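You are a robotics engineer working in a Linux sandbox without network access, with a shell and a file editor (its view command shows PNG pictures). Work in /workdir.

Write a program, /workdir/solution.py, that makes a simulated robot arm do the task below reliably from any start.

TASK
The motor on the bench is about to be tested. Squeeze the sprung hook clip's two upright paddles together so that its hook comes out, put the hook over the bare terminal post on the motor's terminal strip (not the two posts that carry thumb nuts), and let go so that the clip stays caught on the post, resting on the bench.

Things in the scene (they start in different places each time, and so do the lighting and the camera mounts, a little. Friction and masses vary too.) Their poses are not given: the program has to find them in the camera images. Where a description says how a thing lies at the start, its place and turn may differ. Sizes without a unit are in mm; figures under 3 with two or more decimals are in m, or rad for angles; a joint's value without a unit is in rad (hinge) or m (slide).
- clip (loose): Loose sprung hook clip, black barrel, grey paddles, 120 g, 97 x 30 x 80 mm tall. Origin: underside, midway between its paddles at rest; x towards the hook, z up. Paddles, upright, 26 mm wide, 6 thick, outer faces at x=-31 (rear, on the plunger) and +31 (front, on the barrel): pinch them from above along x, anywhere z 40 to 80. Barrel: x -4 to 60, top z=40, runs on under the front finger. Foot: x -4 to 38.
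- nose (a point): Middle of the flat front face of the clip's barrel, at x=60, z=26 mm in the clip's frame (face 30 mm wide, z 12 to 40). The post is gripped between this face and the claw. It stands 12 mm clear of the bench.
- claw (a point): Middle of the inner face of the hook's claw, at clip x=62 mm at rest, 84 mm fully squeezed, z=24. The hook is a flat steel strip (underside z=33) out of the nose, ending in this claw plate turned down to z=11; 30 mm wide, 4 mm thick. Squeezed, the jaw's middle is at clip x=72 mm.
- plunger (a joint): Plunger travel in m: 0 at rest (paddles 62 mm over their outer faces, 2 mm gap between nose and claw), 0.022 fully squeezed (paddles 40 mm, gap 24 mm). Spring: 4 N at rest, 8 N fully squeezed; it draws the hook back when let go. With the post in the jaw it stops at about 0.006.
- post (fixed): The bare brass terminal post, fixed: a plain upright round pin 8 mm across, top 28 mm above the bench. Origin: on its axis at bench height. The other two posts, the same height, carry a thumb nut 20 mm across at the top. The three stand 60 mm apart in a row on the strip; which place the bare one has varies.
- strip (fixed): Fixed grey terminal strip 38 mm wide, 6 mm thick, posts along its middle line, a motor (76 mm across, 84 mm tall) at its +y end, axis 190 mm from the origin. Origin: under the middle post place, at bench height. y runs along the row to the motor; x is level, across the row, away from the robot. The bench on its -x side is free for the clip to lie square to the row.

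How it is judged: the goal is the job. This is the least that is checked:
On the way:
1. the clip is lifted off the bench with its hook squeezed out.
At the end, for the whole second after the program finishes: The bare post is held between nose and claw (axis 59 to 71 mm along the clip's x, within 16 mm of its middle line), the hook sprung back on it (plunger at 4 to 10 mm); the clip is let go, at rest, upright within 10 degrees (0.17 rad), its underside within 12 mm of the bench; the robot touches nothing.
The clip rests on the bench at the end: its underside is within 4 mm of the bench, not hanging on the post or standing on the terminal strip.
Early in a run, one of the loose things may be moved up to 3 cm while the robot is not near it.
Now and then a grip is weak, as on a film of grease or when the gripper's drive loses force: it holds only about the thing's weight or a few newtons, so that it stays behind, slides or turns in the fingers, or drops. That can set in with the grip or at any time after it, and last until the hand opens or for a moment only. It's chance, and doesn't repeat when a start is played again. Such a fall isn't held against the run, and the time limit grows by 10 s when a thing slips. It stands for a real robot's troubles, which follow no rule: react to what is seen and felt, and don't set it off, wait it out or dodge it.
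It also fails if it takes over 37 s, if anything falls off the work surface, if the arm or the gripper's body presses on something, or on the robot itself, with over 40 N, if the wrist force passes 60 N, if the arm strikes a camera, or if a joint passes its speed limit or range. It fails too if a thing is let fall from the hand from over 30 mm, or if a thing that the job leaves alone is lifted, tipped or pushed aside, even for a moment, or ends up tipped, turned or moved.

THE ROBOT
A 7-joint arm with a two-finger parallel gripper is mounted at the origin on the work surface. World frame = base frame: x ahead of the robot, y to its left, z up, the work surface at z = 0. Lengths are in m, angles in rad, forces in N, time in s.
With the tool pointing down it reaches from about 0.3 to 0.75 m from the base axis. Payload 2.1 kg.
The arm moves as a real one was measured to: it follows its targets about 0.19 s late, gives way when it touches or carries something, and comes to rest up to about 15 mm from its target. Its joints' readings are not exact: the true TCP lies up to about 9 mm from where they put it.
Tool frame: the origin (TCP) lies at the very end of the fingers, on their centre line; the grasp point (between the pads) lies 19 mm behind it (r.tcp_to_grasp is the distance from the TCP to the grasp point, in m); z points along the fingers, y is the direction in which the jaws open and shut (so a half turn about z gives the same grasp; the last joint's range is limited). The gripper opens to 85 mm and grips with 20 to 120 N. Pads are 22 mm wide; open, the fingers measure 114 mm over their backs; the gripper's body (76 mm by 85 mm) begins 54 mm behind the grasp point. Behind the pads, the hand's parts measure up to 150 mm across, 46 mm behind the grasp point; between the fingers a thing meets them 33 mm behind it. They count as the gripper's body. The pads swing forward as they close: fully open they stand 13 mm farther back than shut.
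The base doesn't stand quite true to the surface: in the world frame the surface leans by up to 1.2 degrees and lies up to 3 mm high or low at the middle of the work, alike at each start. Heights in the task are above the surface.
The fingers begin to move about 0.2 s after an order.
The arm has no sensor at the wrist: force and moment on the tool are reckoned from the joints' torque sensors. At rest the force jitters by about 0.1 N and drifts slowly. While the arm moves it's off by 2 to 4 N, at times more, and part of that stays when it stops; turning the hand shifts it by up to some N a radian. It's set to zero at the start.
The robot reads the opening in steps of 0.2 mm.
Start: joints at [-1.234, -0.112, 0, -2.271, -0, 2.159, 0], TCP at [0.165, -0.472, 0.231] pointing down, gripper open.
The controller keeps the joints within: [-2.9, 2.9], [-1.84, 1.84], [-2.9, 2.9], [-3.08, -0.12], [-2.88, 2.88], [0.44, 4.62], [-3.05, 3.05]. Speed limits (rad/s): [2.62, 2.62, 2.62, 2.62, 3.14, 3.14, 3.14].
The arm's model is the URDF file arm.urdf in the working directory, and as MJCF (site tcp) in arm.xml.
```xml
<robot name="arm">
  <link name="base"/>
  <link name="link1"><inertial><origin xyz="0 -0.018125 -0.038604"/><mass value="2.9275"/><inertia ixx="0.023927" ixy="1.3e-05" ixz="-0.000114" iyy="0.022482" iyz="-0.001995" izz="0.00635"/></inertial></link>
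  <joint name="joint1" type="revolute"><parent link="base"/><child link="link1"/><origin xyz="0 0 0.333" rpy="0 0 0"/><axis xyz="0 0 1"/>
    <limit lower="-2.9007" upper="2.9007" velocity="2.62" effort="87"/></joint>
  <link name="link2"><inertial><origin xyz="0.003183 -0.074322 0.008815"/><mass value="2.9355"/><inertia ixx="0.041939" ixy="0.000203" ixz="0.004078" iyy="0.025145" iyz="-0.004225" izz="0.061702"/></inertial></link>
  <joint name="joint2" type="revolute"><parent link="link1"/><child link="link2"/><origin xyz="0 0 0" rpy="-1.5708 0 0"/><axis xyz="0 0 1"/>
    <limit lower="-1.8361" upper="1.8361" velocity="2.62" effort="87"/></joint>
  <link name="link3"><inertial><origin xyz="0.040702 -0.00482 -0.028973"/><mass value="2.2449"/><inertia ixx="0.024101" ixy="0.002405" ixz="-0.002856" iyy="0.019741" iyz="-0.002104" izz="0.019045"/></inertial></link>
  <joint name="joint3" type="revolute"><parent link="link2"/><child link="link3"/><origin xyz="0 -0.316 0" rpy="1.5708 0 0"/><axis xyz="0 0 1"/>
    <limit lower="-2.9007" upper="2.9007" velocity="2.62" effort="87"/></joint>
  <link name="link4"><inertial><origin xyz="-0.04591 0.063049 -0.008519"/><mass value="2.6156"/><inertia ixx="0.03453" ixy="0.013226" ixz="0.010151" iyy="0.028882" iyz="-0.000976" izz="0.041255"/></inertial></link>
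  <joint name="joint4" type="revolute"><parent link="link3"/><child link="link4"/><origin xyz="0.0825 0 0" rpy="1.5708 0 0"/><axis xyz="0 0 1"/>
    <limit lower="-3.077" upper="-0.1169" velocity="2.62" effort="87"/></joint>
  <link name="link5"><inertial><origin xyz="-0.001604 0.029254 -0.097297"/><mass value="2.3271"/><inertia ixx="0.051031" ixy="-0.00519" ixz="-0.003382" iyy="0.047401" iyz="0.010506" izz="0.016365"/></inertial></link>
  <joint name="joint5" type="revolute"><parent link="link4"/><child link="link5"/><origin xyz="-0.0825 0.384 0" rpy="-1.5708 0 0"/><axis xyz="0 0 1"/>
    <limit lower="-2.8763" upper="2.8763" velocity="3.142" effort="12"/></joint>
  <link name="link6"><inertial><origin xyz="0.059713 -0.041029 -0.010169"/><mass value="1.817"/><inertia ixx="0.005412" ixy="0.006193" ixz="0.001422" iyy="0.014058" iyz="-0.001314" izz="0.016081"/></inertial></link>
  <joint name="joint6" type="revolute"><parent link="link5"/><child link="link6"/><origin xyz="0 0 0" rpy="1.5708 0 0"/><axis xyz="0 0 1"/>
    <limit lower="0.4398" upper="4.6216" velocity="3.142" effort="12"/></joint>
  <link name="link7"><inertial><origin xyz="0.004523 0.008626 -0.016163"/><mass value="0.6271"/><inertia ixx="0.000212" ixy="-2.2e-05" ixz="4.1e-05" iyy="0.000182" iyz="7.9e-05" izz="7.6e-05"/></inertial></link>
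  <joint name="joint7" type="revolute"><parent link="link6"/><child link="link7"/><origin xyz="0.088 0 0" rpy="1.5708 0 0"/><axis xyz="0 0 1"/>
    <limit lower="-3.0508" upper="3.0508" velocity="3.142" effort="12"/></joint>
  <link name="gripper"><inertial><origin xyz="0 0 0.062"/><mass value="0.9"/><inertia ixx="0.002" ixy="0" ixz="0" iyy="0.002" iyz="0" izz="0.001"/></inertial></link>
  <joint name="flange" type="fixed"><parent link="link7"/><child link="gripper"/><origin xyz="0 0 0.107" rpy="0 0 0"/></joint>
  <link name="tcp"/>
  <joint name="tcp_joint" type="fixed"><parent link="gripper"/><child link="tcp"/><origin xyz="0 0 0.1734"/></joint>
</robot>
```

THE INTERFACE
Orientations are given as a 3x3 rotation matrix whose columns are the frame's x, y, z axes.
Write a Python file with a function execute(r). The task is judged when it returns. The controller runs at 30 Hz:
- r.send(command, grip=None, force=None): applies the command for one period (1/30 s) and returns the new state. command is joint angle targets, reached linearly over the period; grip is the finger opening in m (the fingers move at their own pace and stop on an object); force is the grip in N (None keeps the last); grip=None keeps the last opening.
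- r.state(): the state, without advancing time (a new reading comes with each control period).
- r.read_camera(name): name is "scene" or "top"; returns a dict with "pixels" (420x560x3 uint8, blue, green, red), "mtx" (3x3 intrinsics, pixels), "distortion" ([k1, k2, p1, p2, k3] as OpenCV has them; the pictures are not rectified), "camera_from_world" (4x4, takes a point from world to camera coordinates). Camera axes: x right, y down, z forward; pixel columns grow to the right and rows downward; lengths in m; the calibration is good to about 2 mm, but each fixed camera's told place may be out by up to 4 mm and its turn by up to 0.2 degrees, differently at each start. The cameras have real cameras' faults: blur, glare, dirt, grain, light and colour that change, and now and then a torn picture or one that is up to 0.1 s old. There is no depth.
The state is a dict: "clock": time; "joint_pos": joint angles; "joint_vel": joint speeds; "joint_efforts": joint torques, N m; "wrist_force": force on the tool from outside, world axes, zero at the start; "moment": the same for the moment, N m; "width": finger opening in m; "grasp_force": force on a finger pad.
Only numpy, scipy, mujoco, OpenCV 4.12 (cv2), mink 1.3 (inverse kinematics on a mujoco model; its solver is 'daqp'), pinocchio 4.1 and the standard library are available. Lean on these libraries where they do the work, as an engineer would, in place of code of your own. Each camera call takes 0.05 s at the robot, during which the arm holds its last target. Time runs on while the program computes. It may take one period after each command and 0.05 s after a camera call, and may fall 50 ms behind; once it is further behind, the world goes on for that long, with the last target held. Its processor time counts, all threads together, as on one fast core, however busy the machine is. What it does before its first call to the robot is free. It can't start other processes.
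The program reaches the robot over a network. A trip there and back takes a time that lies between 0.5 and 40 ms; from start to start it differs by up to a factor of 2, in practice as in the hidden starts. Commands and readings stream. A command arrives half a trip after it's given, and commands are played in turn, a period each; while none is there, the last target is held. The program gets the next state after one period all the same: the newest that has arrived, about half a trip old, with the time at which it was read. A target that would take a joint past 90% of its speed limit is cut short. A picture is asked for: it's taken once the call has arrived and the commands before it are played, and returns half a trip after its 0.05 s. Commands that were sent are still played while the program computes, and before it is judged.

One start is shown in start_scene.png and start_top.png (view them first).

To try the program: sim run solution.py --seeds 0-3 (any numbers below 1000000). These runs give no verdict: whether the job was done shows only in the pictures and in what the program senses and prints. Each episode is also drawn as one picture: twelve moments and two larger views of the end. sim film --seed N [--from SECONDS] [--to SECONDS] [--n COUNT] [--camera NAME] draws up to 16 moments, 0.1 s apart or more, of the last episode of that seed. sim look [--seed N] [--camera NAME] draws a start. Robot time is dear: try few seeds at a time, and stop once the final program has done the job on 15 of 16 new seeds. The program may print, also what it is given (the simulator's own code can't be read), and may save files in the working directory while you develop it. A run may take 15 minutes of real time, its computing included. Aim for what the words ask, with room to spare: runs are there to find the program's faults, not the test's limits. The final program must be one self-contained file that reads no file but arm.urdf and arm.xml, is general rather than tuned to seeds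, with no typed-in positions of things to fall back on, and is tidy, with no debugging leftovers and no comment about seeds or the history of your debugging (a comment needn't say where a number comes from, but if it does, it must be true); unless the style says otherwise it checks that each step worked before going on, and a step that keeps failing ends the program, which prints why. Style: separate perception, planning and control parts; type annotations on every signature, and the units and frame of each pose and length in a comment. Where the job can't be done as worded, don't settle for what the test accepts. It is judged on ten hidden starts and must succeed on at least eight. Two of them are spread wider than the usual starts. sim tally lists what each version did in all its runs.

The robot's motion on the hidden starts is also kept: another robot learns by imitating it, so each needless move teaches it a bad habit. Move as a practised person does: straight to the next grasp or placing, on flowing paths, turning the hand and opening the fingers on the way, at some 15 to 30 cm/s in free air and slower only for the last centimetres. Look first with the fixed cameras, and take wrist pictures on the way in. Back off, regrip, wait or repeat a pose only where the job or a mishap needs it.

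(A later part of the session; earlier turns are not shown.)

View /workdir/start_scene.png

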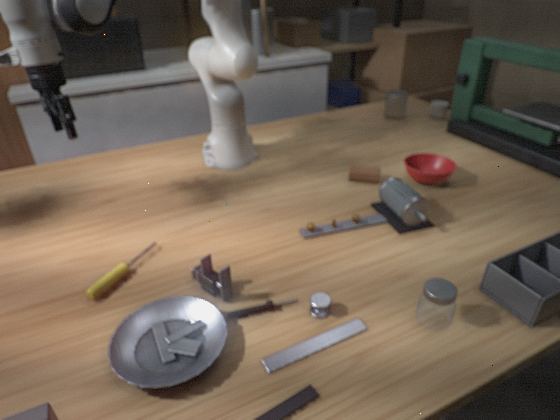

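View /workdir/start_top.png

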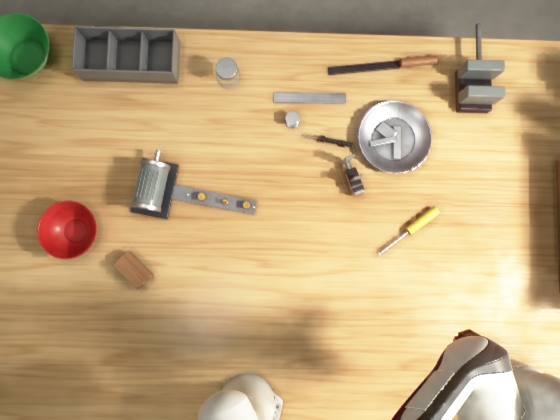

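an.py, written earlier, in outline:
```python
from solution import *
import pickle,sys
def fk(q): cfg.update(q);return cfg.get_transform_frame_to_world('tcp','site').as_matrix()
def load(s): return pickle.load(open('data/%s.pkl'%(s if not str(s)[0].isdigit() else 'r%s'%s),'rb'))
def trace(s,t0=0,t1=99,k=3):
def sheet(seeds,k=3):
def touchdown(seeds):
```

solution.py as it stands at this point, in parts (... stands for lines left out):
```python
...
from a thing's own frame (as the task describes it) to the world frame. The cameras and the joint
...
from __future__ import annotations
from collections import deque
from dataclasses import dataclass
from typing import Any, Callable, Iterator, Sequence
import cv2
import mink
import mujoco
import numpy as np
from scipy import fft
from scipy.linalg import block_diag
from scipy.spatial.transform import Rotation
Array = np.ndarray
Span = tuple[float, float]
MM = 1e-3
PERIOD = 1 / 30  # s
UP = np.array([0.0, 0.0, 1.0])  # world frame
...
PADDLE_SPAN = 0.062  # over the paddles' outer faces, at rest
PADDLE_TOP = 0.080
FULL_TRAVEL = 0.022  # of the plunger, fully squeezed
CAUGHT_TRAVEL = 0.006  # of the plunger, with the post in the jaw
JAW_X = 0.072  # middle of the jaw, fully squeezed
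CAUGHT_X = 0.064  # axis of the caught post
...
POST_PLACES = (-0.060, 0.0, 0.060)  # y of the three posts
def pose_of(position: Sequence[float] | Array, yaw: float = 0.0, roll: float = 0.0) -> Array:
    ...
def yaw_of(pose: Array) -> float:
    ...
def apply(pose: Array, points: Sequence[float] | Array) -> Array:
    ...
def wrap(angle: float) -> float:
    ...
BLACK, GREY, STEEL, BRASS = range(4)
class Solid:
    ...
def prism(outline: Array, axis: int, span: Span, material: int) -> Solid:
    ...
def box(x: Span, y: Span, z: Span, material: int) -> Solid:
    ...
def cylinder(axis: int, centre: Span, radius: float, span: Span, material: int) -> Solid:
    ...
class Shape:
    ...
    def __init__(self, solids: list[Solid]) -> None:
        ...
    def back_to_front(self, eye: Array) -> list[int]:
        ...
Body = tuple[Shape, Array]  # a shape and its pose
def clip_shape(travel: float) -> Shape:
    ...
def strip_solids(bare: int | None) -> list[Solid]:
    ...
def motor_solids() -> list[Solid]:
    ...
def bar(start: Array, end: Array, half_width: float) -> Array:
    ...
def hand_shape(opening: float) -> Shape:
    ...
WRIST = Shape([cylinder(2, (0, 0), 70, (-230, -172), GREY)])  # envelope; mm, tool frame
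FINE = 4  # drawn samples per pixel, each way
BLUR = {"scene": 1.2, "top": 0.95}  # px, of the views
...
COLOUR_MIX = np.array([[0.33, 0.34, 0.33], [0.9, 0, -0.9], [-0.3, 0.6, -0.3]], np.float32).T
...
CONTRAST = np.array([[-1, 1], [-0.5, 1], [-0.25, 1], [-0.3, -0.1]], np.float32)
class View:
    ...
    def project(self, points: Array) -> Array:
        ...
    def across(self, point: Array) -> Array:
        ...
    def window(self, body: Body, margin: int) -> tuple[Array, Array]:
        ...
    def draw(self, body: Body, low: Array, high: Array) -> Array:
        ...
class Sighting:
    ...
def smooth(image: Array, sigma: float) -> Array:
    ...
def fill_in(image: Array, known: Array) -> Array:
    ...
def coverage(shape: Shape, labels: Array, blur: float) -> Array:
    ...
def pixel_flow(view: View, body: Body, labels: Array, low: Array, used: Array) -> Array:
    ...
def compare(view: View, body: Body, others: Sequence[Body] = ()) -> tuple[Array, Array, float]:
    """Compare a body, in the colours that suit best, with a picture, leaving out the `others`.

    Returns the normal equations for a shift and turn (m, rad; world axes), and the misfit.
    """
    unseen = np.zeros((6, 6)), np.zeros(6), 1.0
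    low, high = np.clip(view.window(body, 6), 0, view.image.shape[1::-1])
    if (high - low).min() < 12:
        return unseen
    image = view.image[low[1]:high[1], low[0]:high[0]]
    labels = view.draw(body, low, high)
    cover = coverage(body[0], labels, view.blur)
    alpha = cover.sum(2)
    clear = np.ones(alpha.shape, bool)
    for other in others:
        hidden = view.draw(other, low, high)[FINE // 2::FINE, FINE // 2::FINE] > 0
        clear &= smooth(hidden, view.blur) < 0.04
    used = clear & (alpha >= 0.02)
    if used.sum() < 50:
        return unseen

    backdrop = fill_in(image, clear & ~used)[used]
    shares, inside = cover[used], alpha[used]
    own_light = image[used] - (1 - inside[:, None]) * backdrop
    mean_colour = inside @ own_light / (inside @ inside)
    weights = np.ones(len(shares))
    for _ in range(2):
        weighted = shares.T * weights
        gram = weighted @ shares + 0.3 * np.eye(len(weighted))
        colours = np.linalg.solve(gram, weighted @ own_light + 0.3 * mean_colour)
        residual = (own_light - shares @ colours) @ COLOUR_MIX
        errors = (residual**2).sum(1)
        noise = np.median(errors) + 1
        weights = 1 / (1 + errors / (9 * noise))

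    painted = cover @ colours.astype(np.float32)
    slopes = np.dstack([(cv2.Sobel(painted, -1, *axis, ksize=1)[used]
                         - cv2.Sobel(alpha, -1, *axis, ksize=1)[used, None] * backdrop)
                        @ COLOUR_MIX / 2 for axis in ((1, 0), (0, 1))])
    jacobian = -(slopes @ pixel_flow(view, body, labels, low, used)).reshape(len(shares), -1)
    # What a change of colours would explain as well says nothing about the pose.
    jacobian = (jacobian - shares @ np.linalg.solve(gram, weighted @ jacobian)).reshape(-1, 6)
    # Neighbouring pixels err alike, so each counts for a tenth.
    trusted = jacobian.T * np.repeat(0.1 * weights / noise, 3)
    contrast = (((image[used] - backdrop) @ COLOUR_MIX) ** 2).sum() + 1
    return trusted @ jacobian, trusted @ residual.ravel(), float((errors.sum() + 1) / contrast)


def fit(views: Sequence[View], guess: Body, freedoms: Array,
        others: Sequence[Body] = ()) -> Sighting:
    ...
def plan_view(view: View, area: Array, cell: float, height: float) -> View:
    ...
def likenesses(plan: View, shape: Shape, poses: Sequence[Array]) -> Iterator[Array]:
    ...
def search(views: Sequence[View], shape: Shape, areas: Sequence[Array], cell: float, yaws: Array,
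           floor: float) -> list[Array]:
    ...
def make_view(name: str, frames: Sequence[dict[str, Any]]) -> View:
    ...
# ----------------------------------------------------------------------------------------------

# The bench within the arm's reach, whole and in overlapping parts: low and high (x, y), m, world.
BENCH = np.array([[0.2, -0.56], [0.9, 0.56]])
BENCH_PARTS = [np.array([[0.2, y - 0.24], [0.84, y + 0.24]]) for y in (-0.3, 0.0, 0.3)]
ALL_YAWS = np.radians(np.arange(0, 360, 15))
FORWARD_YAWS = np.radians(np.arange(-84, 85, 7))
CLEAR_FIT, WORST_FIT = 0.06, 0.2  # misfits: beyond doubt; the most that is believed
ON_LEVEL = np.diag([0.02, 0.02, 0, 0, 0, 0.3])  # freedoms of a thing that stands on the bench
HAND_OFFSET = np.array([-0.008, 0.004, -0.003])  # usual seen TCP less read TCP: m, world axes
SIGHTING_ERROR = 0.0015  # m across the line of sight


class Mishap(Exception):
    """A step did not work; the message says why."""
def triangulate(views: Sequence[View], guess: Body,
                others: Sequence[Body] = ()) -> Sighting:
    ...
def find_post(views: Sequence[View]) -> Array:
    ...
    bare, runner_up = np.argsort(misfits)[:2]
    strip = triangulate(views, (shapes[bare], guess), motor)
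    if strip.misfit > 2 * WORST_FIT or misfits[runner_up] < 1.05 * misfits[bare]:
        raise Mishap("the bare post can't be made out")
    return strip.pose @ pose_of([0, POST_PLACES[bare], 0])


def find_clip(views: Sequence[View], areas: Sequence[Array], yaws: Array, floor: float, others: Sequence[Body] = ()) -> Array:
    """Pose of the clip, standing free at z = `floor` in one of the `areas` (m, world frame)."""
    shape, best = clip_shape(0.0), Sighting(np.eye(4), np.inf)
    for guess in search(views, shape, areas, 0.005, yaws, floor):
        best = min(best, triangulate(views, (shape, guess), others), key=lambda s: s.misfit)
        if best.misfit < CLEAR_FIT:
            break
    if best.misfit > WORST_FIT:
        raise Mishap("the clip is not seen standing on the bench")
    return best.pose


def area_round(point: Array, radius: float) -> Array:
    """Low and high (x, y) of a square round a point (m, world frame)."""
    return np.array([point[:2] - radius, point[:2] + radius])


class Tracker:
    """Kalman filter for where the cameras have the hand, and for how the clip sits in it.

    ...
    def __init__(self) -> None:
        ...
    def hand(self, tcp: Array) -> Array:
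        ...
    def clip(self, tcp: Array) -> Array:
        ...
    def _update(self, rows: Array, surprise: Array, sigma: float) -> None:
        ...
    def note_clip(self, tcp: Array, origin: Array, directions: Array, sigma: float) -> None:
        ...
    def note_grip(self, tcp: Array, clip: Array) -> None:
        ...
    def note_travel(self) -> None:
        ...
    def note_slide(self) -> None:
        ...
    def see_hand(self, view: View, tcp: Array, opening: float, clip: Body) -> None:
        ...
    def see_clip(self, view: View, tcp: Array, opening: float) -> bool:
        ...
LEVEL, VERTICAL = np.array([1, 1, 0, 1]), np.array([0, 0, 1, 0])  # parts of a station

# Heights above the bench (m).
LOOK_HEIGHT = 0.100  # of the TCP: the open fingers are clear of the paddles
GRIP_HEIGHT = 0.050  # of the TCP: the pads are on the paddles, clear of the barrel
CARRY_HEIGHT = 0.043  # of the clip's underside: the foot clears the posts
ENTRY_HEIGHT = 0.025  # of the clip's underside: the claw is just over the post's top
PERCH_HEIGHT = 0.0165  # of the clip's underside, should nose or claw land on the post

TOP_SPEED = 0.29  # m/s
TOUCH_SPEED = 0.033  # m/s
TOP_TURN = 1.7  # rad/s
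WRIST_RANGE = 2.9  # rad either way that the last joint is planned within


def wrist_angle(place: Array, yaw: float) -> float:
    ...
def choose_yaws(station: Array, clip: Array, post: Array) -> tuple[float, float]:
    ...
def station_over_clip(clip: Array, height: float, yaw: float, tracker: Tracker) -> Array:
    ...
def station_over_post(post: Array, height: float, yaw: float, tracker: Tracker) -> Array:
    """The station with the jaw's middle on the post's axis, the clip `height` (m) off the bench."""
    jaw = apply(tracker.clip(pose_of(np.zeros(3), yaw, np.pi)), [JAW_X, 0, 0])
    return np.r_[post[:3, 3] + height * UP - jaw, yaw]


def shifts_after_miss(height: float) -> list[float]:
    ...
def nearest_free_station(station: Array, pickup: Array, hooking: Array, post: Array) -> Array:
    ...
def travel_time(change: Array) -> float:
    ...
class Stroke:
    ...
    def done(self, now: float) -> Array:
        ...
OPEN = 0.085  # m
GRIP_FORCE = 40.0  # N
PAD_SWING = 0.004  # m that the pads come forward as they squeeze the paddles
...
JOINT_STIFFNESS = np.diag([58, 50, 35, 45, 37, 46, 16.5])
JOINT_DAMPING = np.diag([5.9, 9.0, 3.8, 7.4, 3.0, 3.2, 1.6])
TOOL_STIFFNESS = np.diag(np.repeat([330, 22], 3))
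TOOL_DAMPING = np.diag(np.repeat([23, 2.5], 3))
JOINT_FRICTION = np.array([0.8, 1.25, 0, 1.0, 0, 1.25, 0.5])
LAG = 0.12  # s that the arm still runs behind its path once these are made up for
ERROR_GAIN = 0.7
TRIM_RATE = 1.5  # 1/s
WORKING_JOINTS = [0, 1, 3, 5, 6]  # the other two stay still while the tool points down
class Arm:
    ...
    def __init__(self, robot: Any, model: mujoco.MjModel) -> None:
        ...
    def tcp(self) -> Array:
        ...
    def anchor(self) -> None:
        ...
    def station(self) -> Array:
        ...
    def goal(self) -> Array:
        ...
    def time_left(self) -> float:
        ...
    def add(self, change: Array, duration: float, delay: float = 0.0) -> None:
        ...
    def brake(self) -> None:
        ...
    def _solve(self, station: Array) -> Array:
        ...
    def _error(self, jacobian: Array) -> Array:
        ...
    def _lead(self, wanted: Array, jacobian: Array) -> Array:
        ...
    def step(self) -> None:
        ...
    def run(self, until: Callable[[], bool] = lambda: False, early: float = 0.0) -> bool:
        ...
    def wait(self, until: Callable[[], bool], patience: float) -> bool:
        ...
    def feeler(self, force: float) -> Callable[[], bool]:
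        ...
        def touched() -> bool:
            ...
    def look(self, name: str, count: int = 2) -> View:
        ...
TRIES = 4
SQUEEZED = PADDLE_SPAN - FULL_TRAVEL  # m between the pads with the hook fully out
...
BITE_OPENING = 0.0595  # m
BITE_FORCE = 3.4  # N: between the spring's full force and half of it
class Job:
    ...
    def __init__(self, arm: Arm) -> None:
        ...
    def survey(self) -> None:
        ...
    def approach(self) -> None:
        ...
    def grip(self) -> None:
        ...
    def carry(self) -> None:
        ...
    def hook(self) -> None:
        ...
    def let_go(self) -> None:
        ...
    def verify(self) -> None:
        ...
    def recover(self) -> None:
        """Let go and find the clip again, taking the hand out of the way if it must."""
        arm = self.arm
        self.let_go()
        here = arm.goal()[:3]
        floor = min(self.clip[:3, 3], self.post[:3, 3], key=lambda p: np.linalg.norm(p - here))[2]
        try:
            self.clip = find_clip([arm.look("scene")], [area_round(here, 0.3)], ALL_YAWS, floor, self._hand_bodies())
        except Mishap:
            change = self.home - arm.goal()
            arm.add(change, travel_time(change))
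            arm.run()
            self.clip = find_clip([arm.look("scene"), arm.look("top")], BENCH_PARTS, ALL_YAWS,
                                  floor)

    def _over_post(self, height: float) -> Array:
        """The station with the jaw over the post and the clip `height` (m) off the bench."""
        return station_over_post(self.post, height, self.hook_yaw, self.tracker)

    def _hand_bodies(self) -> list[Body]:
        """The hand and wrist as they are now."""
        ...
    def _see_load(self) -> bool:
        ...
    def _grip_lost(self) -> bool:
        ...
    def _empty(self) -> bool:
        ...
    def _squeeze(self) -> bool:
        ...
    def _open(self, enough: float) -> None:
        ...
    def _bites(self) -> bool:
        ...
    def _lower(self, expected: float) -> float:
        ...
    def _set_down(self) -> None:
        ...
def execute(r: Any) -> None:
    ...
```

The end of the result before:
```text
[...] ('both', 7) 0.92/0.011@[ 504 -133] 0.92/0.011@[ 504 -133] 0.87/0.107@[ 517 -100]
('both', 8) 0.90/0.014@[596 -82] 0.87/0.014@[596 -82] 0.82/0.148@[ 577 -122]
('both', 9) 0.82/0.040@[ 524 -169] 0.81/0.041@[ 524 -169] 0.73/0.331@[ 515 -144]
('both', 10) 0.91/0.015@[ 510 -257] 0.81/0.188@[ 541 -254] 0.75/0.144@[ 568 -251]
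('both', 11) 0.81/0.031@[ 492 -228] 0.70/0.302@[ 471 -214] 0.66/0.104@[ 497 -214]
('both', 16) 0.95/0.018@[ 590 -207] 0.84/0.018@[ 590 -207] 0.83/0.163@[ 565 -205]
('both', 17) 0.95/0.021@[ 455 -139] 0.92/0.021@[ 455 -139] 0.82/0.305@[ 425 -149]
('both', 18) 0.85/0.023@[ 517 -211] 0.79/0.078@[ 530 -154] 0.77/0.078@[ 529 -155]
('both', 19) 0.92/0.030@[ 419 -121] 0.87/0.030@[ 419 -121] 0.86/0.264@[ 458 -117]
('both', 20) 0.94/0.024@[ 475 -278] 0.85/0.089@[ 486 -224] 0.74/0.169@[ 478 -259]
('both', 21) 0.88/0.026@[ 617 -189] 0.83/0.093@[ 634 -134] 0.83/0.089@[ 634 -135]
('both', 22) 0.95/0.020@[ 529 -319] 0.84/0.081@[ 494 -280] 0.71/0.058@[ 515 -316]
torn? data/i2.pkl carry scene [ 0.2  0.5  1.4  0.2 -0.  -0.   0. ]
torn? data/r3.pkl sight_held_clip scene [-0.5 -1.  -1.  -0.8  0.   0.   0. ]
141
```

```bash
cd /workdir; python3 - <<'E'
def rep(t,a,b):
    assert t.count(a)==1,(t.count(a),a);return t.replace(a,b)
t=open('part1.py').read()
t=rep(t,"    if used.sum() < 50:\n","    if used.sum() < max(50, 0.3 * (alpha >= 0.02).sum()):\n")
open('part1.py','w').write(t)
t=open('part2.py').read()
t=rep(t,"CLEAR_FIT, WORST_FIT = 0.06, 0.2  # misfits: beyond doubt; the most that is believed\n","""REACH = (0.28, 0.78)  # m from the base axis
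CLEAR_FIT = 0.035  # a misfit under this is beyond doubt
UPRIGHT_FIT = 0.07  # the most that is believed of a clip that may have toppled
WORST_FIT = 0.2  # the most that is believed otherwise
""")
a=t.index("def find_clip(");b=t.index("def area_round(")
t=t[:a]+'''def find_clip(views: Sequence[View], areas: Sequence[Array], yaws: Array, floor: float,
              others: Sequence[Body] = (), worst: float = WORST_FIT) -> Array:
    """Pose of the clip, standing free at z = `floor` in one of the `areas` (m, world frame)."""
    shape, best = clip_shape(0.0), Sighting(np.eye(4), np.inf)
    for guess in search(views, shape, areas, 0.005, yaws, floor):
        if REACH[0] < np.linalg.norm(guess[:2, 3]) < REACH[1]:
            best = min(best, triangulate(views, (shape, guess), others), key=lambda s: s.misfit)
        if best.misfit < CLEAR_FIT:
            break
    if best.misfit > worst:
        raise Mishap("the clip is not seen standing on the bench within reach")
    return best.pose


'''+t[b:]
a=t.index('            self.clip = find_clip([arm.look("scene")], [area_round(here');b=t.index("    def _over_post(")
t=t[:a]+'''            self.clip = find_clip([arm.look("scene")], [area_round(here, 0.2)], ALL_YAWS, floor,
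                                  self._hand_bodies(), UPRIGHT_FIT)
        except Mishap:
            change = self.home - arm.goal()
            arm.add(change, travel_time(change))
            arm.run()
            self.clip = find_clip([arm.look("scene"), arm.look("top")], [area_round(here, 0.3)],
                                  ALL_YAWS, floor, worst=UPRIGHT_FIT)

'''+t[b:]
t=rep(t,"np.pi)), [JAW_X, 0, 0])","np.pi)), [AIM_X, 0, 0])")
t=rep(t,"PERCH_HEIGHT = 0.0165  # of the clip's underside, should nose or claw land on the post\n","PERCH_HEIGHT = 0.015  # of the clip's underside, should nose or claw be pressed on the post's top\n\nAIM_X = JAW_X + 0.002  # m, clip frame: the clip lands a little farther forward than it is seen\n")
open('part2.py','w').write(t)
E
cat part1.py part2.py > solution.py; python3 - <<'E'
from an import *
for s in('i2','i3','i5'):
    d=load(s);F=[f for f in d['F'] if f[0]=='recover']
    for k in range(0,len(F),2):
        T=pose_of(HAND_OFFSET)@fk(F[k][3]['joint_pos'])
        try:print(s,k,find_clip([make_view('scene',[f[2] for f in F[k:k+2]])],[area_round(T[:3,3],.2)],ALL_YAWS,d['post'][2,3],[(hand_shape(.085),T),(WRIST,T)],UPRIGHT_FIT)[:3,3]*1e3)
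        except Mishap as m:print(s,k,m)
E
sed -n '/^# Perception: the things/,$p' solution.py; awk 'length>100{print FILENAME":"FNR}' solution.py
```

```text
i2 0 the clip is not seen standing on the bench within reach
i2 2 the clip is not seen standing on the bench within reach
i2 4 the clip is not seen standing on the bench within reach
i3 0 [522.1  22.2  -5.3]
i5 0 the clip is not seen standing on the bench within reach
i5 2 the clip is not seen standing on the bench within reach
i5 4 the clip is not seen standing on the bench within reach
# Perception: the things of this job
# ----------------------------------------------------------------------------------------------

# The bench within the arm's reach, whole and in overlapping parts: low and high (x, y), m, world.
BENCH = np.array([[0.2, -0.56], [0.9, 0.56]])
BENCH_PARTS = [np.array([[0.2, y - 0.24], [0.84, y + 0.24]]) for y in (-0.3, 0.0, 0.3)]
ALL_YAWS = np.radians(np.arange(0, 360, 15))
FORWARD_YAWS = np.radians(np.arange(-84, 85, 7))
REACH = (0.28, 0.78)  # m from the base axis
CLEAR_FIT = 0.035  # a misfit under this is beyond doubt
UPRIGHT_FIT = 0.07  # the most that is believed of a clip that may have toppled
WORST_FIT = 0.2  # the most that is believed otherwise
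ON_LEVEL = np.diag([0.02, 0.02, 0, 0, 0, 0.3])  # freedoms of a thing that stands on the bench
HAND_OFFSET = np.array([-0.008, 0.004, -0.003])  # usual seen TCP less read TCP: m, world axes
SIGHTING_ERROR = 0.0015  # m across the line of sight


class Mishap(Exception):
    """A step did not work; the message says why."""


def triangulate(views: Sequence[View], guess: Body,
                others: Sequence[Body] = ()) -> Sighting:
    """Fit an upright body in each view, and place it on the first view's line of sight.

    The hand is later steered by that view, so its calibration error drops out.
    """
    first, *rest = sightings = [fit([view], guess, ON_LEVEL, others) for view in views]
    pose = first.pose.copy()
    per_rise = (pose[:3, 3] - views[0].eye) / (pose[2, 3] - views[0].eye[2])
    pull, stiffness = 0.0, 0.1
    for view, sighting in zip(views[1:], rest):
        if sighting.misfit < 2 * WORST_FIT:
            across = view.across(sighting.pose[:3, 3])
            lever = across @ per_rise
            pull += lever @ across @ (sighting.pose - first.pose)[:3, 3]
            stiffness += lever @ lever
    pose[:3, 3] += per_rise * pull / stiffness
    return Sighting(pose, float(np.exp(np.mean([np.log(s.misfit) for s in sightings]))))


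def find_post(views: Sequence[View]) -> Array:
    """Pose of the post with no thumb nut: on its axis at bench height, axes as the strip's."""
    whole = Shape(strip_solids(None) + motor_solids())
    guess = search(views, whole, [BENCH], 0.007, FORWARD_YAWS, 0.0)[0]
    guess = fit(views, (whole, guess), np.diag([0.02, 0.02, 0.01, 0, 0, 0.3])).pose
    motor = [(Shape(motor_solids()), guess)]  # too shiny to measure by
    shapes = [Shape(strip_solids(number)) for number in range(len(POST_PLACES))]
    misfits = [np.prod([compare(view, (shape, guess), motor)[2] for view in views])
               for shape in shapes]
    bare, runner_up = np.argsort(misfits)[:2]
    strip = triangulate(views, (shapes[bare], guess), motor)
    if strip.misfit > 2 * WORST_FIT or misfits[runner_up] < 1.05 * misfits[bare]:
        raise Mishap("the bare post can't be made out")
    return strip.pose @ pose_of([0, POST_PLACES[bare], 0])


def find_clip(views: Sequence[View], areas: Sequence[Array], yaws: Array, floor: float,
              others: Sequence[Body] = (), worst: float = WORST_FIT) -> Array:
    """Pose of the clip, standing free at z = `floor` in one of the `areas` (m, world frame)."""
    shape, best = clip_shape(0.0), Sighting(np.eye(4), np.inf)
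    for guess in search(views, shape, areas, 0.005, yaws, floor):
        if REACH[0] < np.linalg.norm(guess[:2, 3]) < REACH[1]:
            best = min(best, triangulate(views, (shape, guess), others), key=lambda s: s.misfit)
        if best.misfit < CLEAR_FIT:
            break
    if best.misfit > worst:
        raise Mishap("the clip is not seen standing on the bench within reach")
    return best.pose


def area_round(point: Array, radius: float) -> Array:
    """Low and high (x, y) of a square round a point (m, world frame)."""
    return np.array([point[:2] - radius, point[:2] + radius])


class Tracker:
    """Kalman filter for where the cameras have the hand, and for how the clip sits in it.

    Its state: the seen TCP less the one read from the joints (m, world axes), then the clip's
    origin less the TCP (m, clip axes).
    """

    def __init__(self) -> None:
        self.mean = np.r_[HAND_OFFSET, np.zeros(3)]
        self.covariance = np.eye(6) * 0.004**2
        self.clip_axes = np.eye(3)  # tool frame

    def hand(self, tcp: Array) -> Array:
        """The hand's pose when the joints read `tcp`."""
        return pose_of(self.mean[:3]) @ tcp

    def clip(self, tcp: Array) -> Array:
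        """The held clip's pose when the joints read `tcp`."""
        pose = self.hand(tcp)
        pose[:3, :3] = pose[:3, :3] @ self.clip_axes
        return pose @ pose_of(self.mean[3:])

    def _update(self, rows: Array, surprise: Array, sigma: float) -> None:
        """Take in that `rows` times the state is `surprise` more than thought (m)."""
        spread = rows @ self.covariance @ rows.T + sigma**2 * np.eye(len(rows))
        gain = self.covariance @ rows.T @ np.linalg.inv(spread)
        self.mean = self.mean + gain @ surprise
        self.covariance = self.covariance - gain @ rows @ self.covariance

    def note_clip(self, tcp: Array, origin: Array, directions: Array, sigma: float) -> None:
        """Take in where the held clip's origin lies along some directions (m, world frame)."""
        clip = self.clip(tcp)
        self._update(directions @ np.c_[np.eye(3), clip[:3, :3]],
                     directions @ (origin - clip[:3, 3]), sigma)

    def note_grip(self, tcp: Array, clip: Array) -> None:
        """The fingers have centred the paddles of the clip, which stood at pose `clip`."""
        side = np.sign(tcp[:3, 1] @ clip[:3, 0])
        self.clip_axes = np.array([[0, side, 0], [side, 0, 0], [0, 0, -1]])
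        self.mean[3:] = [-FULL_TRAVEL / 2, 0, 0]
        self.covariance[3:] = self.covariance[:, 3:] = 0
        self.covariance[3:, 3:] = np.diag([0.001, 1, 1]) ** 2
        self.note_clip(tcp, clip[:3, 3], clip[None, :3, 1], 0.003)
        self.note_clip(tcp, clip[:3, 3], UP[None], 0.001)

    def note_travel(self) -> None:
        """The arm has changed its posture, and with that the error of its readings."""
        self.covariance[:3, :3] += np.diag([0.005, 0.005, 0.001]) ** 2

    def note_slide(self) -> None:
        """The clip may have slid up or down between the pads."""
        self.covariance[5, 5] += 0.02**2

    def see_hand(self, view: View, tcp: Array, opening: float, clip: Body) -> None:
        """Measure the hand, whose fingers are `opening` (m) apart, beside or on the clip."""
        hand = self.hand(tcp)
        across = np.c_[view.across(hand[:3, 3]), np.zeros((2, 3))]
        seen = fit([view], (hand_shape(opening), hand), 0.01 * across, [(WRIST, hand), clip])
        if seen.misfit < WORST_FIT:
            self._update(across, across[:, :3] @ (seen.pose - hand)[:3, 3], SIGHTING_ERROR)

    def see_clip(self, view: View, tcp: Array, opening: float) -> bool:
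        """Measure the held clip, which may have slid or rolled; False if it is not seen."""
        shape, clip = clip_shape(FULL_TRAVEL), self.clip(tcp)
        hand = [(hand_shape(opening), self.hand(tcp))]
        across = view.across(clip[:3, 3])
        freedoms = block_diag(0.01 * across, np.diag([0.15, 0.015, 0.03]) @ clip[:3, :3].T)
        seen = Sighting(clip, np.inf)
        for slide in (0.0, 0.008, -0.008, 0.016, -0.016, 0.024):  # m, down the paddles
            guess = (shape, clip @ pose_of(-slide * UP))
            seen = min(seen, fit([view], guess, freedoms, hand), key=lambda s: s.misfit)
            if seen.misfit < CLEAR_FIT:
                break
        if seen.misfit > WORST_FIT:
            return False
        upward = UP @ across.T @ across
        row = upward @ np.c_[np.eye(3), clip[:3, :3]]
        expected = np.sqrt(row @ self.covariance @ row + SIGHTING_ERROR**2)
        if not -2 < upward @ (seen.pose - clip)[:3, 3] / expected < 3.5:  # down is the likelier way
            self.note_slide()
        self.note_clip(tcp, seen.pose[:3, 3], across, SIGHTING_ERROR)
        return True


# ----------------------------------------------------------------------------------------------
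# Planning. A station is (x, y, z, yaw) of the TCP, tool pointing down: m and rad, world frame.
# ----------------------------------------------------------------------------------------------

LEVEL, VERTICAL = np.array([1, 1, 0, 1]), np.array([0, 0, 1, 0])  # parts of a station

# Heights above the bench (m).
LOOK_HEIGHT = 0.100  # of the TCP: the open fingers are clear of the paddles
GRIP_HEIGHT = 0.050  # of the TCP: the pads are on the paddles, clear of the barrel
CARRY_HEIGHT = 0.043  # of the clip's underside: the foot clears the posts
ENTRY_HEIGHT = 0.025  # of the clip's underside: the claw is just over the post's top
PERCH_HEIGHT = 0.015  # of the clip's underside, should nose or claw be pressed on the post's top

AIM_X = JAW_X + 0.002  # m, clip frame: the clip lands a little farther forward than it is seen

TOP_SPEED = 0.29  # m/s
TOUCH_SPEED = 0.033  # m/s
TOP_TURN = 1.7  # rad/s
WRIST_RANGE = 2.9  # rad either way that the last joint is planned within


def wrist_angle(place: Array, yaw: float) -> float:
    """The last joint's angle (rad) with the TCP at `place` (m) and `yaw` (rad), world frame."""
    return float(np.arctan2(place[1], place[0]) - yaw)


def choose_yaws(station: Array, clip: Array, post: Array) -> tuple[float, float]:
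    """Tool yaws (rad) for gripping and for hooking that turn the hand least from `station`."""
    options = []
    for quarter in (np.pi / 2, -np.pi / 2):
        yaws, excess = [], 0.0
        for pose in (clip, post):
            angle = wrap(wrist_angle(pose[:3, 3], yaw_of(pose) + quarter))
            allowed = np.clip(angle, -WRIST_RANGE, WRIST_RANGE)
            yaws.append(wrist_angle(pose[:3, 3], allowed))
            excess += abs(angle - allowed)
        options.append((abs(yaws[0] - station[3]) + abs(yaws[1] - yaws[0]) + 100 * excess, *yaws))
    return min(options)[1:]


def station_over_clip(clip: Array, height: float, yaw: float, tracker: Tracker) -> Array:
    """The station `height` (m) over the clip's origin, squared up to it from about `yaw` (rad)."""
    square = yaw + wrap(2 * (yaw_of(clip) + np.pi / 2 - yaw)) / 2
    return np.r_[clip[:3, 3] + height * UP - tracker.mean[:3], square]


def station_over_post(post: Array, height: float, yaw: float, tracker: Tracker) -> Array:
    """The station with the jaw's middle on the post's axis, the clip `height` (m) off the bench."""
    jaw = apply(tracker.clip(pose_of(np.zeros(3), yaw, np.pi)), [AIM_X, 0, 0])
    return np.r_[post[:3, 3] + height * UP - jaw, yaw]


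def shifts_after_miss(height: float) -> list[float]:
    """Shifts along the strip's x (m) to try after the clip seemed to land at `height` (m).

    The scene camera faces the hook, so a clip that hung lower than thought was also farther back.
    """
    return [0.011, -0.011] if height > PERCH_HEIGHT else [-0.011, 0.011]


def nearest_free_station(station: Array, pickup: Array, hooking: Array, post: Array) -> Array:
    """Where to set the clip down: at the `pickup` station, or short of the `hooking` one."""
    short = hooking - np.r_[0.035 * post[:3, 0], 0]
    return min(pickup, short, key=lambda place: travel_time((place - station) * LEVEL))


def travel_time(change: Array) -> float:
    """Time (s) for a change of station in free air."""
    distance, turn = np.linalg.norm(change[:3]), abs(change[3])
    return max(1.5 * distance / TOP_SPEED, 1.5 * turn / TOP_TURN,
               2.8 * np.sqrt(distance), np.sqrt(turn), 0.5)


@dataclass
class Stroke:
    """A smooth change of station. Strokes that overlap in time add up to a flowing path."""
    change: Array
    start: float  # s
    duration: float  # s

    def done(self, now: float) -> Array:
        """The part made at time `now`: a third of the time speeds up, a third slows down."""
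        phase = min(max((now - self.start) / self.duration, 0.0), 1.0)
        edge = min(phase, 1 - phase)
        ramp = min(edge, 1 / 3)
        share = 0.75 * (ramp - np.sin(3 * np.pi * ramp) / (3 * np.pi)) + 1.5 * (edge - ramp)
        return self.change * (share if phase < 0.5 else 1 - share)


# ----------------------------------------------------------------------------------------------
# Control: the arm
# ----------------------------------------------------------------------------------------------

OPEN = 0.085  # m
GRIP_FORCE = 40.0  # N
PAD_SWING = 0.004  # m that the pads come forward as they squeeze the paddles
# The arm as a spring and damper, at its joints and at its tool, with dry friction (SI units).
JOINT_STIFFNESS = np.diag([58, 50, 35, 45, 37, 46, 16.5])
JOINT_DAMPING = np.diag([5.9, 9.0, 3.8, 7.4, 3.0, 3.2, 1.6])
TOOL_STIFFNESS = np.diag(np.repeat([330, 22], 3))
TOOL_DAMPING = np.diag(np.repeat([23, 2.5], 3))
JOINT_FRICTION = np.array([0.8, 1.25, 0, 1.0, 0, 1.25, 0.5])
LAG = 0.12  # s that the arm still runs behind its path once these are made up for
ERROR_GAIN = 0.7
TRIM_RATE = 1.5  # 1/s
WORKING_JOINTS = [0, 1, 3, 5, 6]  # the other two stay still while the tool points down


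class Arm:
    """Follows a path of strokes, making up for the joints' friction and sag."""

    def __init__(self, robot: Any, model: mujoco.MjModel) -> None:
        self.robot = robot
        self.planned, self.measured = mink.Configuration(model), mink.Configuration(model)
        self.reach = mink.FrameTask("tcp", "site", position_cost=1.0, orientation_cost=0.5)
        self.elbow = mink.PostureTask(model, cost=[0, 0, 1, 0, 0, 0, 0])
        self.elbow.set_target(np.zeros(7))
        self.limits = model.jnt_range.T + [[0.02], [-0.02]]  # rad
        self.state = robot.state()
        self.sense = np.zeros(7)  # the way each joint was last driven, from -1 to 1
        self.trim = np.zeros(7)  # rad added to the targets against sag
        self.opening = OPEN  # m, as ordered
        self.now = 0.0  # s along the path
        self.anchor()

    def tcp(self) -> Array:
        """The TCP's pose as the joints read."""
        self.measured.update(self.state["joint_pos"])
        return self.measured.get_transform_frame_to_world("tcp", "site").as_matrix()

    def anchor(self) -> None:
        """Start the path afresh from where the arm is."""
        tcp, joints = self.tcp(), self.state["joint_pos"]
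        turned = joints[0] - joints[6]
        self.origin = np.r_[tcp[:3, 3], turned + wrap(yaw_of(tcp) - turned)]  # station
        self.strokes: list[Stroke] = []
        self.planned.update(joints)
        wanted = self._solve(self.origin)
        self.history = deque([np.r_[self.state["clock"], wanted]] * 2, maxlen=12)
< truncated lines 307-335 >
..., np.pi)))
        for _ in range(2):
            velocity = mink.solve_ik(self.planned, [self.reach, self.elbow], 1.0, "daqp", 1e-5)
            self.planned.integrate_inplace(velocity, 1.0)
        return self.planned.q.copy()

    def _error(self, jacobian: Array) -> Array:
        """Turns of the working joints (rad) that would put the TCP back on its path."""
        times, *angles = np.array(self.history).T
        due = np.array([np.interp(self.state["clock"] - LAG, times, angle) for angle in angles])
        weighted = jacobian * np.repeat([1, 0.1], 3)[:, None]
        error = np.zeros(7)
        error[WORKING_JOINTS] = np.linalg.lstsq(
            weighted[:, WORKING_JOINTS], weighted @ (due - self.state["joint_pos"]), rcond=None)[0]
        return np.clip(error, -0.03, 0.03)

    def _lead(self, wanted: Array, jacobian: Array) -> Array:
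        """How far (rad) the targets must lead the path against inertia, damping and friction."""
        before, last = self.history[-2][1:], self.history[-1][1:]
        speed = (wanted - before) / (2 * PERIOD)
        acceleration = (wanted - 2 * last + before) / PERIOD**2
        self.sense = np.clip(self.sense + np.clip((wanted - last) / 2e-4, -0.6, 0.6), -1, 1)
        torque = (self.planned.get_inertia_matrix() @ acceleration
                  + (JOINT_DAMPING + jacobian.T @ TOOL_DAMPING @ jacobian) @ speed
                  + JOINT_FRICTION * self.sense)
        return np.linalg.solve(JOINT_STIFFNESS + jacobian.T @ TOOL_STIFFNESS @ jacobian, torque)

    def step(self) -> None:
        """Follow the path for one period."""
        self.now += PERIOD
        self.state = self.robot.state()
        wanted = self._solve(self.station())
        jacobian = self.planned.get_frame_jacobian("tcp", "site")
        error = self._error(jacobian)
        self.trim = np.clip(self.trim + TRIM_RATE * PERIOD * error, -0.05, 0.05)
        offset = self._lead(wanted, jacobian) + self.trim + ERROR_GAIN * error
        command = np.clip(self.history[-1][1:] + offset, *self.limits)
        self.state = self.robot.send(command, grip=self.opening, force=GRIP_FORCE)
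        self.history.append(np.r_[self.state["clock"], wanted])

    def run(self, until: Callable[[], bool] = lambda: False, early: float = 0.0) -> bool:
        """Follow the path up to `early` (s) before its end; True if `until` stopped it sooner."""
        while self.time_left() > early:
            self.step()
            if until():
                return True
        return False

    def wait(self, until: Callable[[], bool], patience: float) -> bool:
        """Go on along the path, or stay at its end, `until` a test passes or for `patience` (s)."""
        self.add(np.zeros(4), patience)
        return self.run(until)

    def feeler(self, force: float) -> Callable[[], bool]:
        """A test for whether the tool, on its way down, has been stopped by over `force` (N)."""
        forces = deque([self.state["wrist_force"][2]], maxlen=24)
        heights = deque([self.tcp()[2, 3]], maxlen=3)

        def touched() -> bool:
            forces.append(self.state["wrist_force"][2])
            heights.append(self.tcp()[2, 3])
            rise = min(forces[-1], forces[-2]) - np.median(forces)
            return rise > (force if heights[0] - heights[-1] < 0.001 else 2 * force)

        return touched

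    def look(self, name: str, count: int = 2) -> View:
        """Take `count` pictures with a camera."""
        frames = [self.robot.read_camera(name) for _ in range(count)]
        self.state = self.robot.state()
        return make_view(name, frames)


# ----------------------------------------------------------------------------------------------
# Control: the job
# ----------------------------------------------------------------------------------------------

TRIES = 4
SQUEEZED = PADDLE_SPAN - FULL_TRAVEL  # m between the pads with the hook fully out
# At this opening the paddles still press on both pads, unless the hook has closed on the post.
BITE_OPENING = 0.0595  # m
BITE_FORCE = 3.4  # N: between the spring's full force and half of it


class Job:
    """The steps of the job. Each checks its outcome and raises Mishap if it did not work."""

    post: Array  # pose of the bare post: origin on its axis at bench height, axes as the strip's
    clip: Array  # pose in which the clip was last seen standing
    pickup: Array  # station at which the clip was gripped
    hook_yaw: float  # of the tool at the post: rad, world frame

    def __init__(self, arm: Arm) -> None:
        self.arm, self.tracker = arm, Tracker()
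        self.home = arm.station()  # out of both cameras' way

    def survey(self) -> None:
        """Find the bare post and the clip with both cameras."""
        arm = self.arm
        for count in (2, 3, 4):
            views = [arm.look("scene", count), arm.look("top", count)]
            try:
                self.post = find_post(views)
                self.clip = find_clip(views, BENCH_PARTS, ALL_YAWS, self.post[2, 3])
                return
            except Mishap as mishap:
                trouble = mishap
        raise trouble

    def approach(self) -> None:
        """Go over the clip, and see where it and the hand are by then."""
        arm = self.arm
        yaw, self.hook_yaw = choose_yaws(arm.goal(), self.clip, self.post)
        change = station_over_clip(self.clip, LOOK_HEIGHT, yaw, self.tracker) - arm.goal()
        arm.add(change * LEVEL, travel_time(change))
        arm.add(change * VERTICAL, travel_time(change), 0.1)
        arm.run()
        view = arm.look("scene")
        self.clip = find_clip([view], [area_round(self.clip[:3, 3], 0.15)],
                              yaw_of(self.clip) + np.radians([-15, 0, 15]), self.clip[2, 3], self._hand_bodies())
        self.tracker.see_hand(view, arm.tcp(), arm.state["width"], (clip_shape(0.0), self.clip))

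    def grip(self) -> None:
        """Lower the fingers round the paddles and squeeze the hook out."""
        arm = self.arm
        change = station_over_clip(self.clip, GRIP_HEIGHT, arm.goal()[3], self.tracker) - arm.goal()
        arm.add(change * LEVEL, 0.6)
        arm.add(change * VERTICAL, 0.9, 10 * np.linalg.norm(change[:2]))  # later, if far aside
        if arm.run(arm.feeler(7.0), early=0.1):
            arm.anchor()
            raise Mishap("a finger met something on its way down to the paddles")
        if not self._squeeze() and arm.state["width"] > SQUEEZED:
            print(f"At {arm.state['clock']:.1f} s: the grip is too weak; gripping again.")
            self._open(OPEN - 0.005)
            self._squeeze()
        if self._grip_lost():
            raise Mishap("the fingers did not squeeze the paddles")
        self.pickup = arm.station()
        self.tracker.note_grip(arm.tcp(), self.clip)

    def carry(self) -> None:
        """Lift the clip and bring its jaw over the post, stopping if the grip gives."""
        arm, tracker = self.arm, self.tracker
        for _ in range(TRIES):
            change = self._over_post(CARRY_HEIGHT) - arm.goal()
            arm.add(change * VERTICAL, 0.7)
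            arm.add(change * LEVEL, travel_time(change), 0.4)
            arm.add(-0.008 * VERTICAL, 0.6, arm.time_left() - 0.5)
            faltered = arm.run(self._grip_lost)
            if faltered:
                arm.brake()
                tracker.note_slide()
            tracker.note_travel()
            if not self._see_load():
                break
            if not faltered:
                return
            print(f"At {arm.state['clock']:.1f} s: the grip gave for a moment; going on.")
        if not self._empty():
            self._set_down()
        raise Mishap("the grip failed on the way")

    def hook(self) -> None:
        """Line the jaw up with the post, lower the clip onto the bench and let the hook bite."""
        arm = self.arm
        shifts = [0.0]  # of the jaw along the strip's x (m)
        for attempt in range(3):
            entry = self._over_post(ENTRY_HEIGHT) + np.r_[shifts[attempt] * self.post[:3, 0], 0]
            change = entry - arm.goal()
            arm.add(change * VERTICAL, 0.6)
            arm.add(change * LEVEL, 0.6, 0.4 if change[2] > 0.004 else 0.0)  # rise first
            arm.run(early=0.35)
            height = self._lower(self._over_post(0.0)[2])
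            if self._grip_lost():
                raise Mishap("the grip failed at the post")
            if self._bites():
                return
            print(f"At {arm.state['clock']:.1f} s: the hook missed the post.")
            if not self._squeeze():
                raise Mishap("the grip failed at the post")
            if attempt == 0:
                shifts += shifts_after_miss(height)
        raise Mishap("the hook keeps missing the post")

    def let_go(self) -> None:
        """Open the fingers and rise clear of the paddles."""
        arm = self.arm
        self._open(PADDLE_SPAN + 0.003)
        height = self.tracker.hand(arm.tcp())[2, 3] - self.post[2, 3]
        arm.add((LOOK_HEIGHT + 0.02 - height) * VERTICAL, 0.7)
        arm.run()

    def verify(self) -> None:
        """See that the clip stands upright on the bench, the post between its nose and claw."""
        arm = self.arm
        held = self.tracker.clip(arm.tcp())
        guess = pose_of(self.post[:3, 3] - CAUGHT_X * held[:3, 0] * [1, 1, 0], yaw_of(held))
        for _ in range(2):
            seen = fit([arm.look("scene")], (clip_shape(CAUGHT_TRAVEL), guess),
                       ON_LEVEL + np.diag([0, 0, 0, 0.03, 0.03, 0]), self._hand_bodies())
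            x, y, _ = apply(np.linalg.inv(seen.pose), self.post[:3, 3] + 0.02 * UP)
            tilt = np.degrees(np.arccos(seen.pose[2, 2]))
            report = (f"post seen at x = {x / MM:.1f}, y = {y / MM:.1f} mm in the clip's frame, "
                      f"tilt {tilt:.1f} degrees, misfit {seen.misfit:.2f}")
            if seen.misfit < WORST_FIT and abs(x - CAUGHT_X) < 0.008 and abs(y) < 0.014 and tilt < 7:
                print(f"Done: the hook was felt to bite; {report}.")
                return
        raise Mishap(f"the clip is not resting on the bench, caught ({report})")

    def recover(self) -> None:
        """Let go and find the clip again, taking the hand out of the way if it must."""
        arm = self.arm
        self.let_go()
        here = arm.goal()[:3]
        floor = min(self.clip[:3, 3], self.post[:3, 3], key=lambda p: np.linalg.norm(p - here))[2]
        try:
            self.clip = find_clip([arm.look("scene")], [area_round(here, 0.2)], ALL_YAWS, floor,
                                  self._hand_bodies(), UPRIGHT_FIT)
        except Mishap:
            change = self.home - arm.goal()
            arm.add(change, travel_time(change))
            arm.run()
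            self.clip = find_clip([arm.look("scene"), arm.look("top")], [area_round(here, 0.3)],
                                  ALL_YAWS, floor, worst=UPRIGHT_FIT)

    def _over_post(self, height: float) -> Array:
        """The station with the jaw over the post and the clip `height` (m) off the bench."""
        return station_over_post(self.post, height, self.hook_yaw, self.tracker)

    def _hand_bodies(self) -> list[Body]:
        """The hand and wrist as they are now."""
        hand = self.tracker.hand(self.arm.tcp())
        return [(hand_shape(self.arm.state["width"]), hand), (WRIST, hand)]

    def _see_load(self) -> bool:
        """Measure the hand and the clip in it; False unless the clip is held with its hook out."""
        arm, tracker = self.arm, self.tracker
        for _ in range(2):
            view = arm.look("scene")
            if self._grip_lost():
                return False
            tcp, opening = arm.tcp(), arm.state["width"]
            tracker.see_hand(view, tcp, opening, (clip_shape(FULL_TRAVEL), tracker.clip(tcp)))
            if tracker.see_clip(view, tcp, opening):
                return True
        return False

    def _grip_lost(self) -> bool:
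        """Whether the fingers' opening is other than that of the fully squeezed paddles."""
        return abs(self.arm.state["width"] - SQUEEZED) > 0.005

    def _empty(self) -> bool:
        """Whether the fingers have closed further than the paddles would let them."""
        return self._grip_lost() and self.arm.state["width"] < SQUEEZED

    def _squeeze(self) -> bool:
        """Close the fingers; True if the hook is then fully out."""
        arm = self.arm
        arm.opening = 0.0
        arm.wait(lambda: not self._grip_lost() and arm.state["grasp_force"] > 0.6 * GRIP_FORCE, 1.0)
        arm.anchor()
        return not self._grip_lost()

    def _open(self, enough: float) -> None:
        """Open the fingers, and return once they are `enough` (m) apart."""
        arm = self.arm
        arm.opening = OPEN
        arm.wait(lambda: arm.state["width"] > enough, 1.0)
        arm.anchor()

    def _bites(self) -> bool:
        """Ease the paddles apart, and feel whether the post takes over the spring's force."""
        arm = self.arm
        arm.add(-PAD_SWING * VERTICAL, 0.4)
        for opening in np.linspace(SQUEEZED, BITE_OPENING, 8):
            arm.opening = opening
            arm.step()
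        arm.wait(lambda: arm.state["width"] > BITE_OPENING - 0.001, 0.6)
        return arm.state["grasp_force"] < BITE_FORCE

    def _lower(self, expected: float) -> float:
        """Lower the clip until it touches; returns the station's z less the `expected` one (m)."""
        arm = self.arm
        depth = arm.goal()[2] - expected + 0.018
        arm.add(-depth * VERTICAL, 1.5 * depth / TOUCH_SPEED)
        touched = arm.feeler(4.0)
        arm.run(lambda: touched() or self._empty())
        arm.anchor()
        return float(arm.station()[2] - expected)

    def _set_down(self) -> None:
        """Stand the clip on the nearest spot that is known to be free."""
        arm = self.arm
        spot = nearest_free_station(arm.goal(), self.pickup, self._over_post(0.0), self.post)
        change = (spot - arm.goal()) * LEVEL
        arm.add(change, travel_time(change))
        arm.run(early=0.2)
        self._lower(spot[2])


def execute(r: Any) -> None:
    """Do the job with robot `r`, starting over after a mishap."""
    cv2.setNumThreads(1)
    job = Job(Arm(r, mujoco.MjModel.from_xml_path("arm.xml")))
    try:
        job.survey()
        for attempt in range(TRIES):
            if attempt:
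                job.recover()
            try:
                for step in (job.approach, job.grip, job.carry, job.hook, job.let_go, job.verify):
                    step()
                return
            except Mishap as mishap:
                print(f"At {job.arm.state['clock']:.1f} s: {mishap}.")
        job.let_go()
        print(f"Giving up: {TRIES} tries failed.")
    except Mishap as mishap:
        print(f"Giving up: {mishap}.")
solution.py:377
solution.py:895
solution.py:980
```

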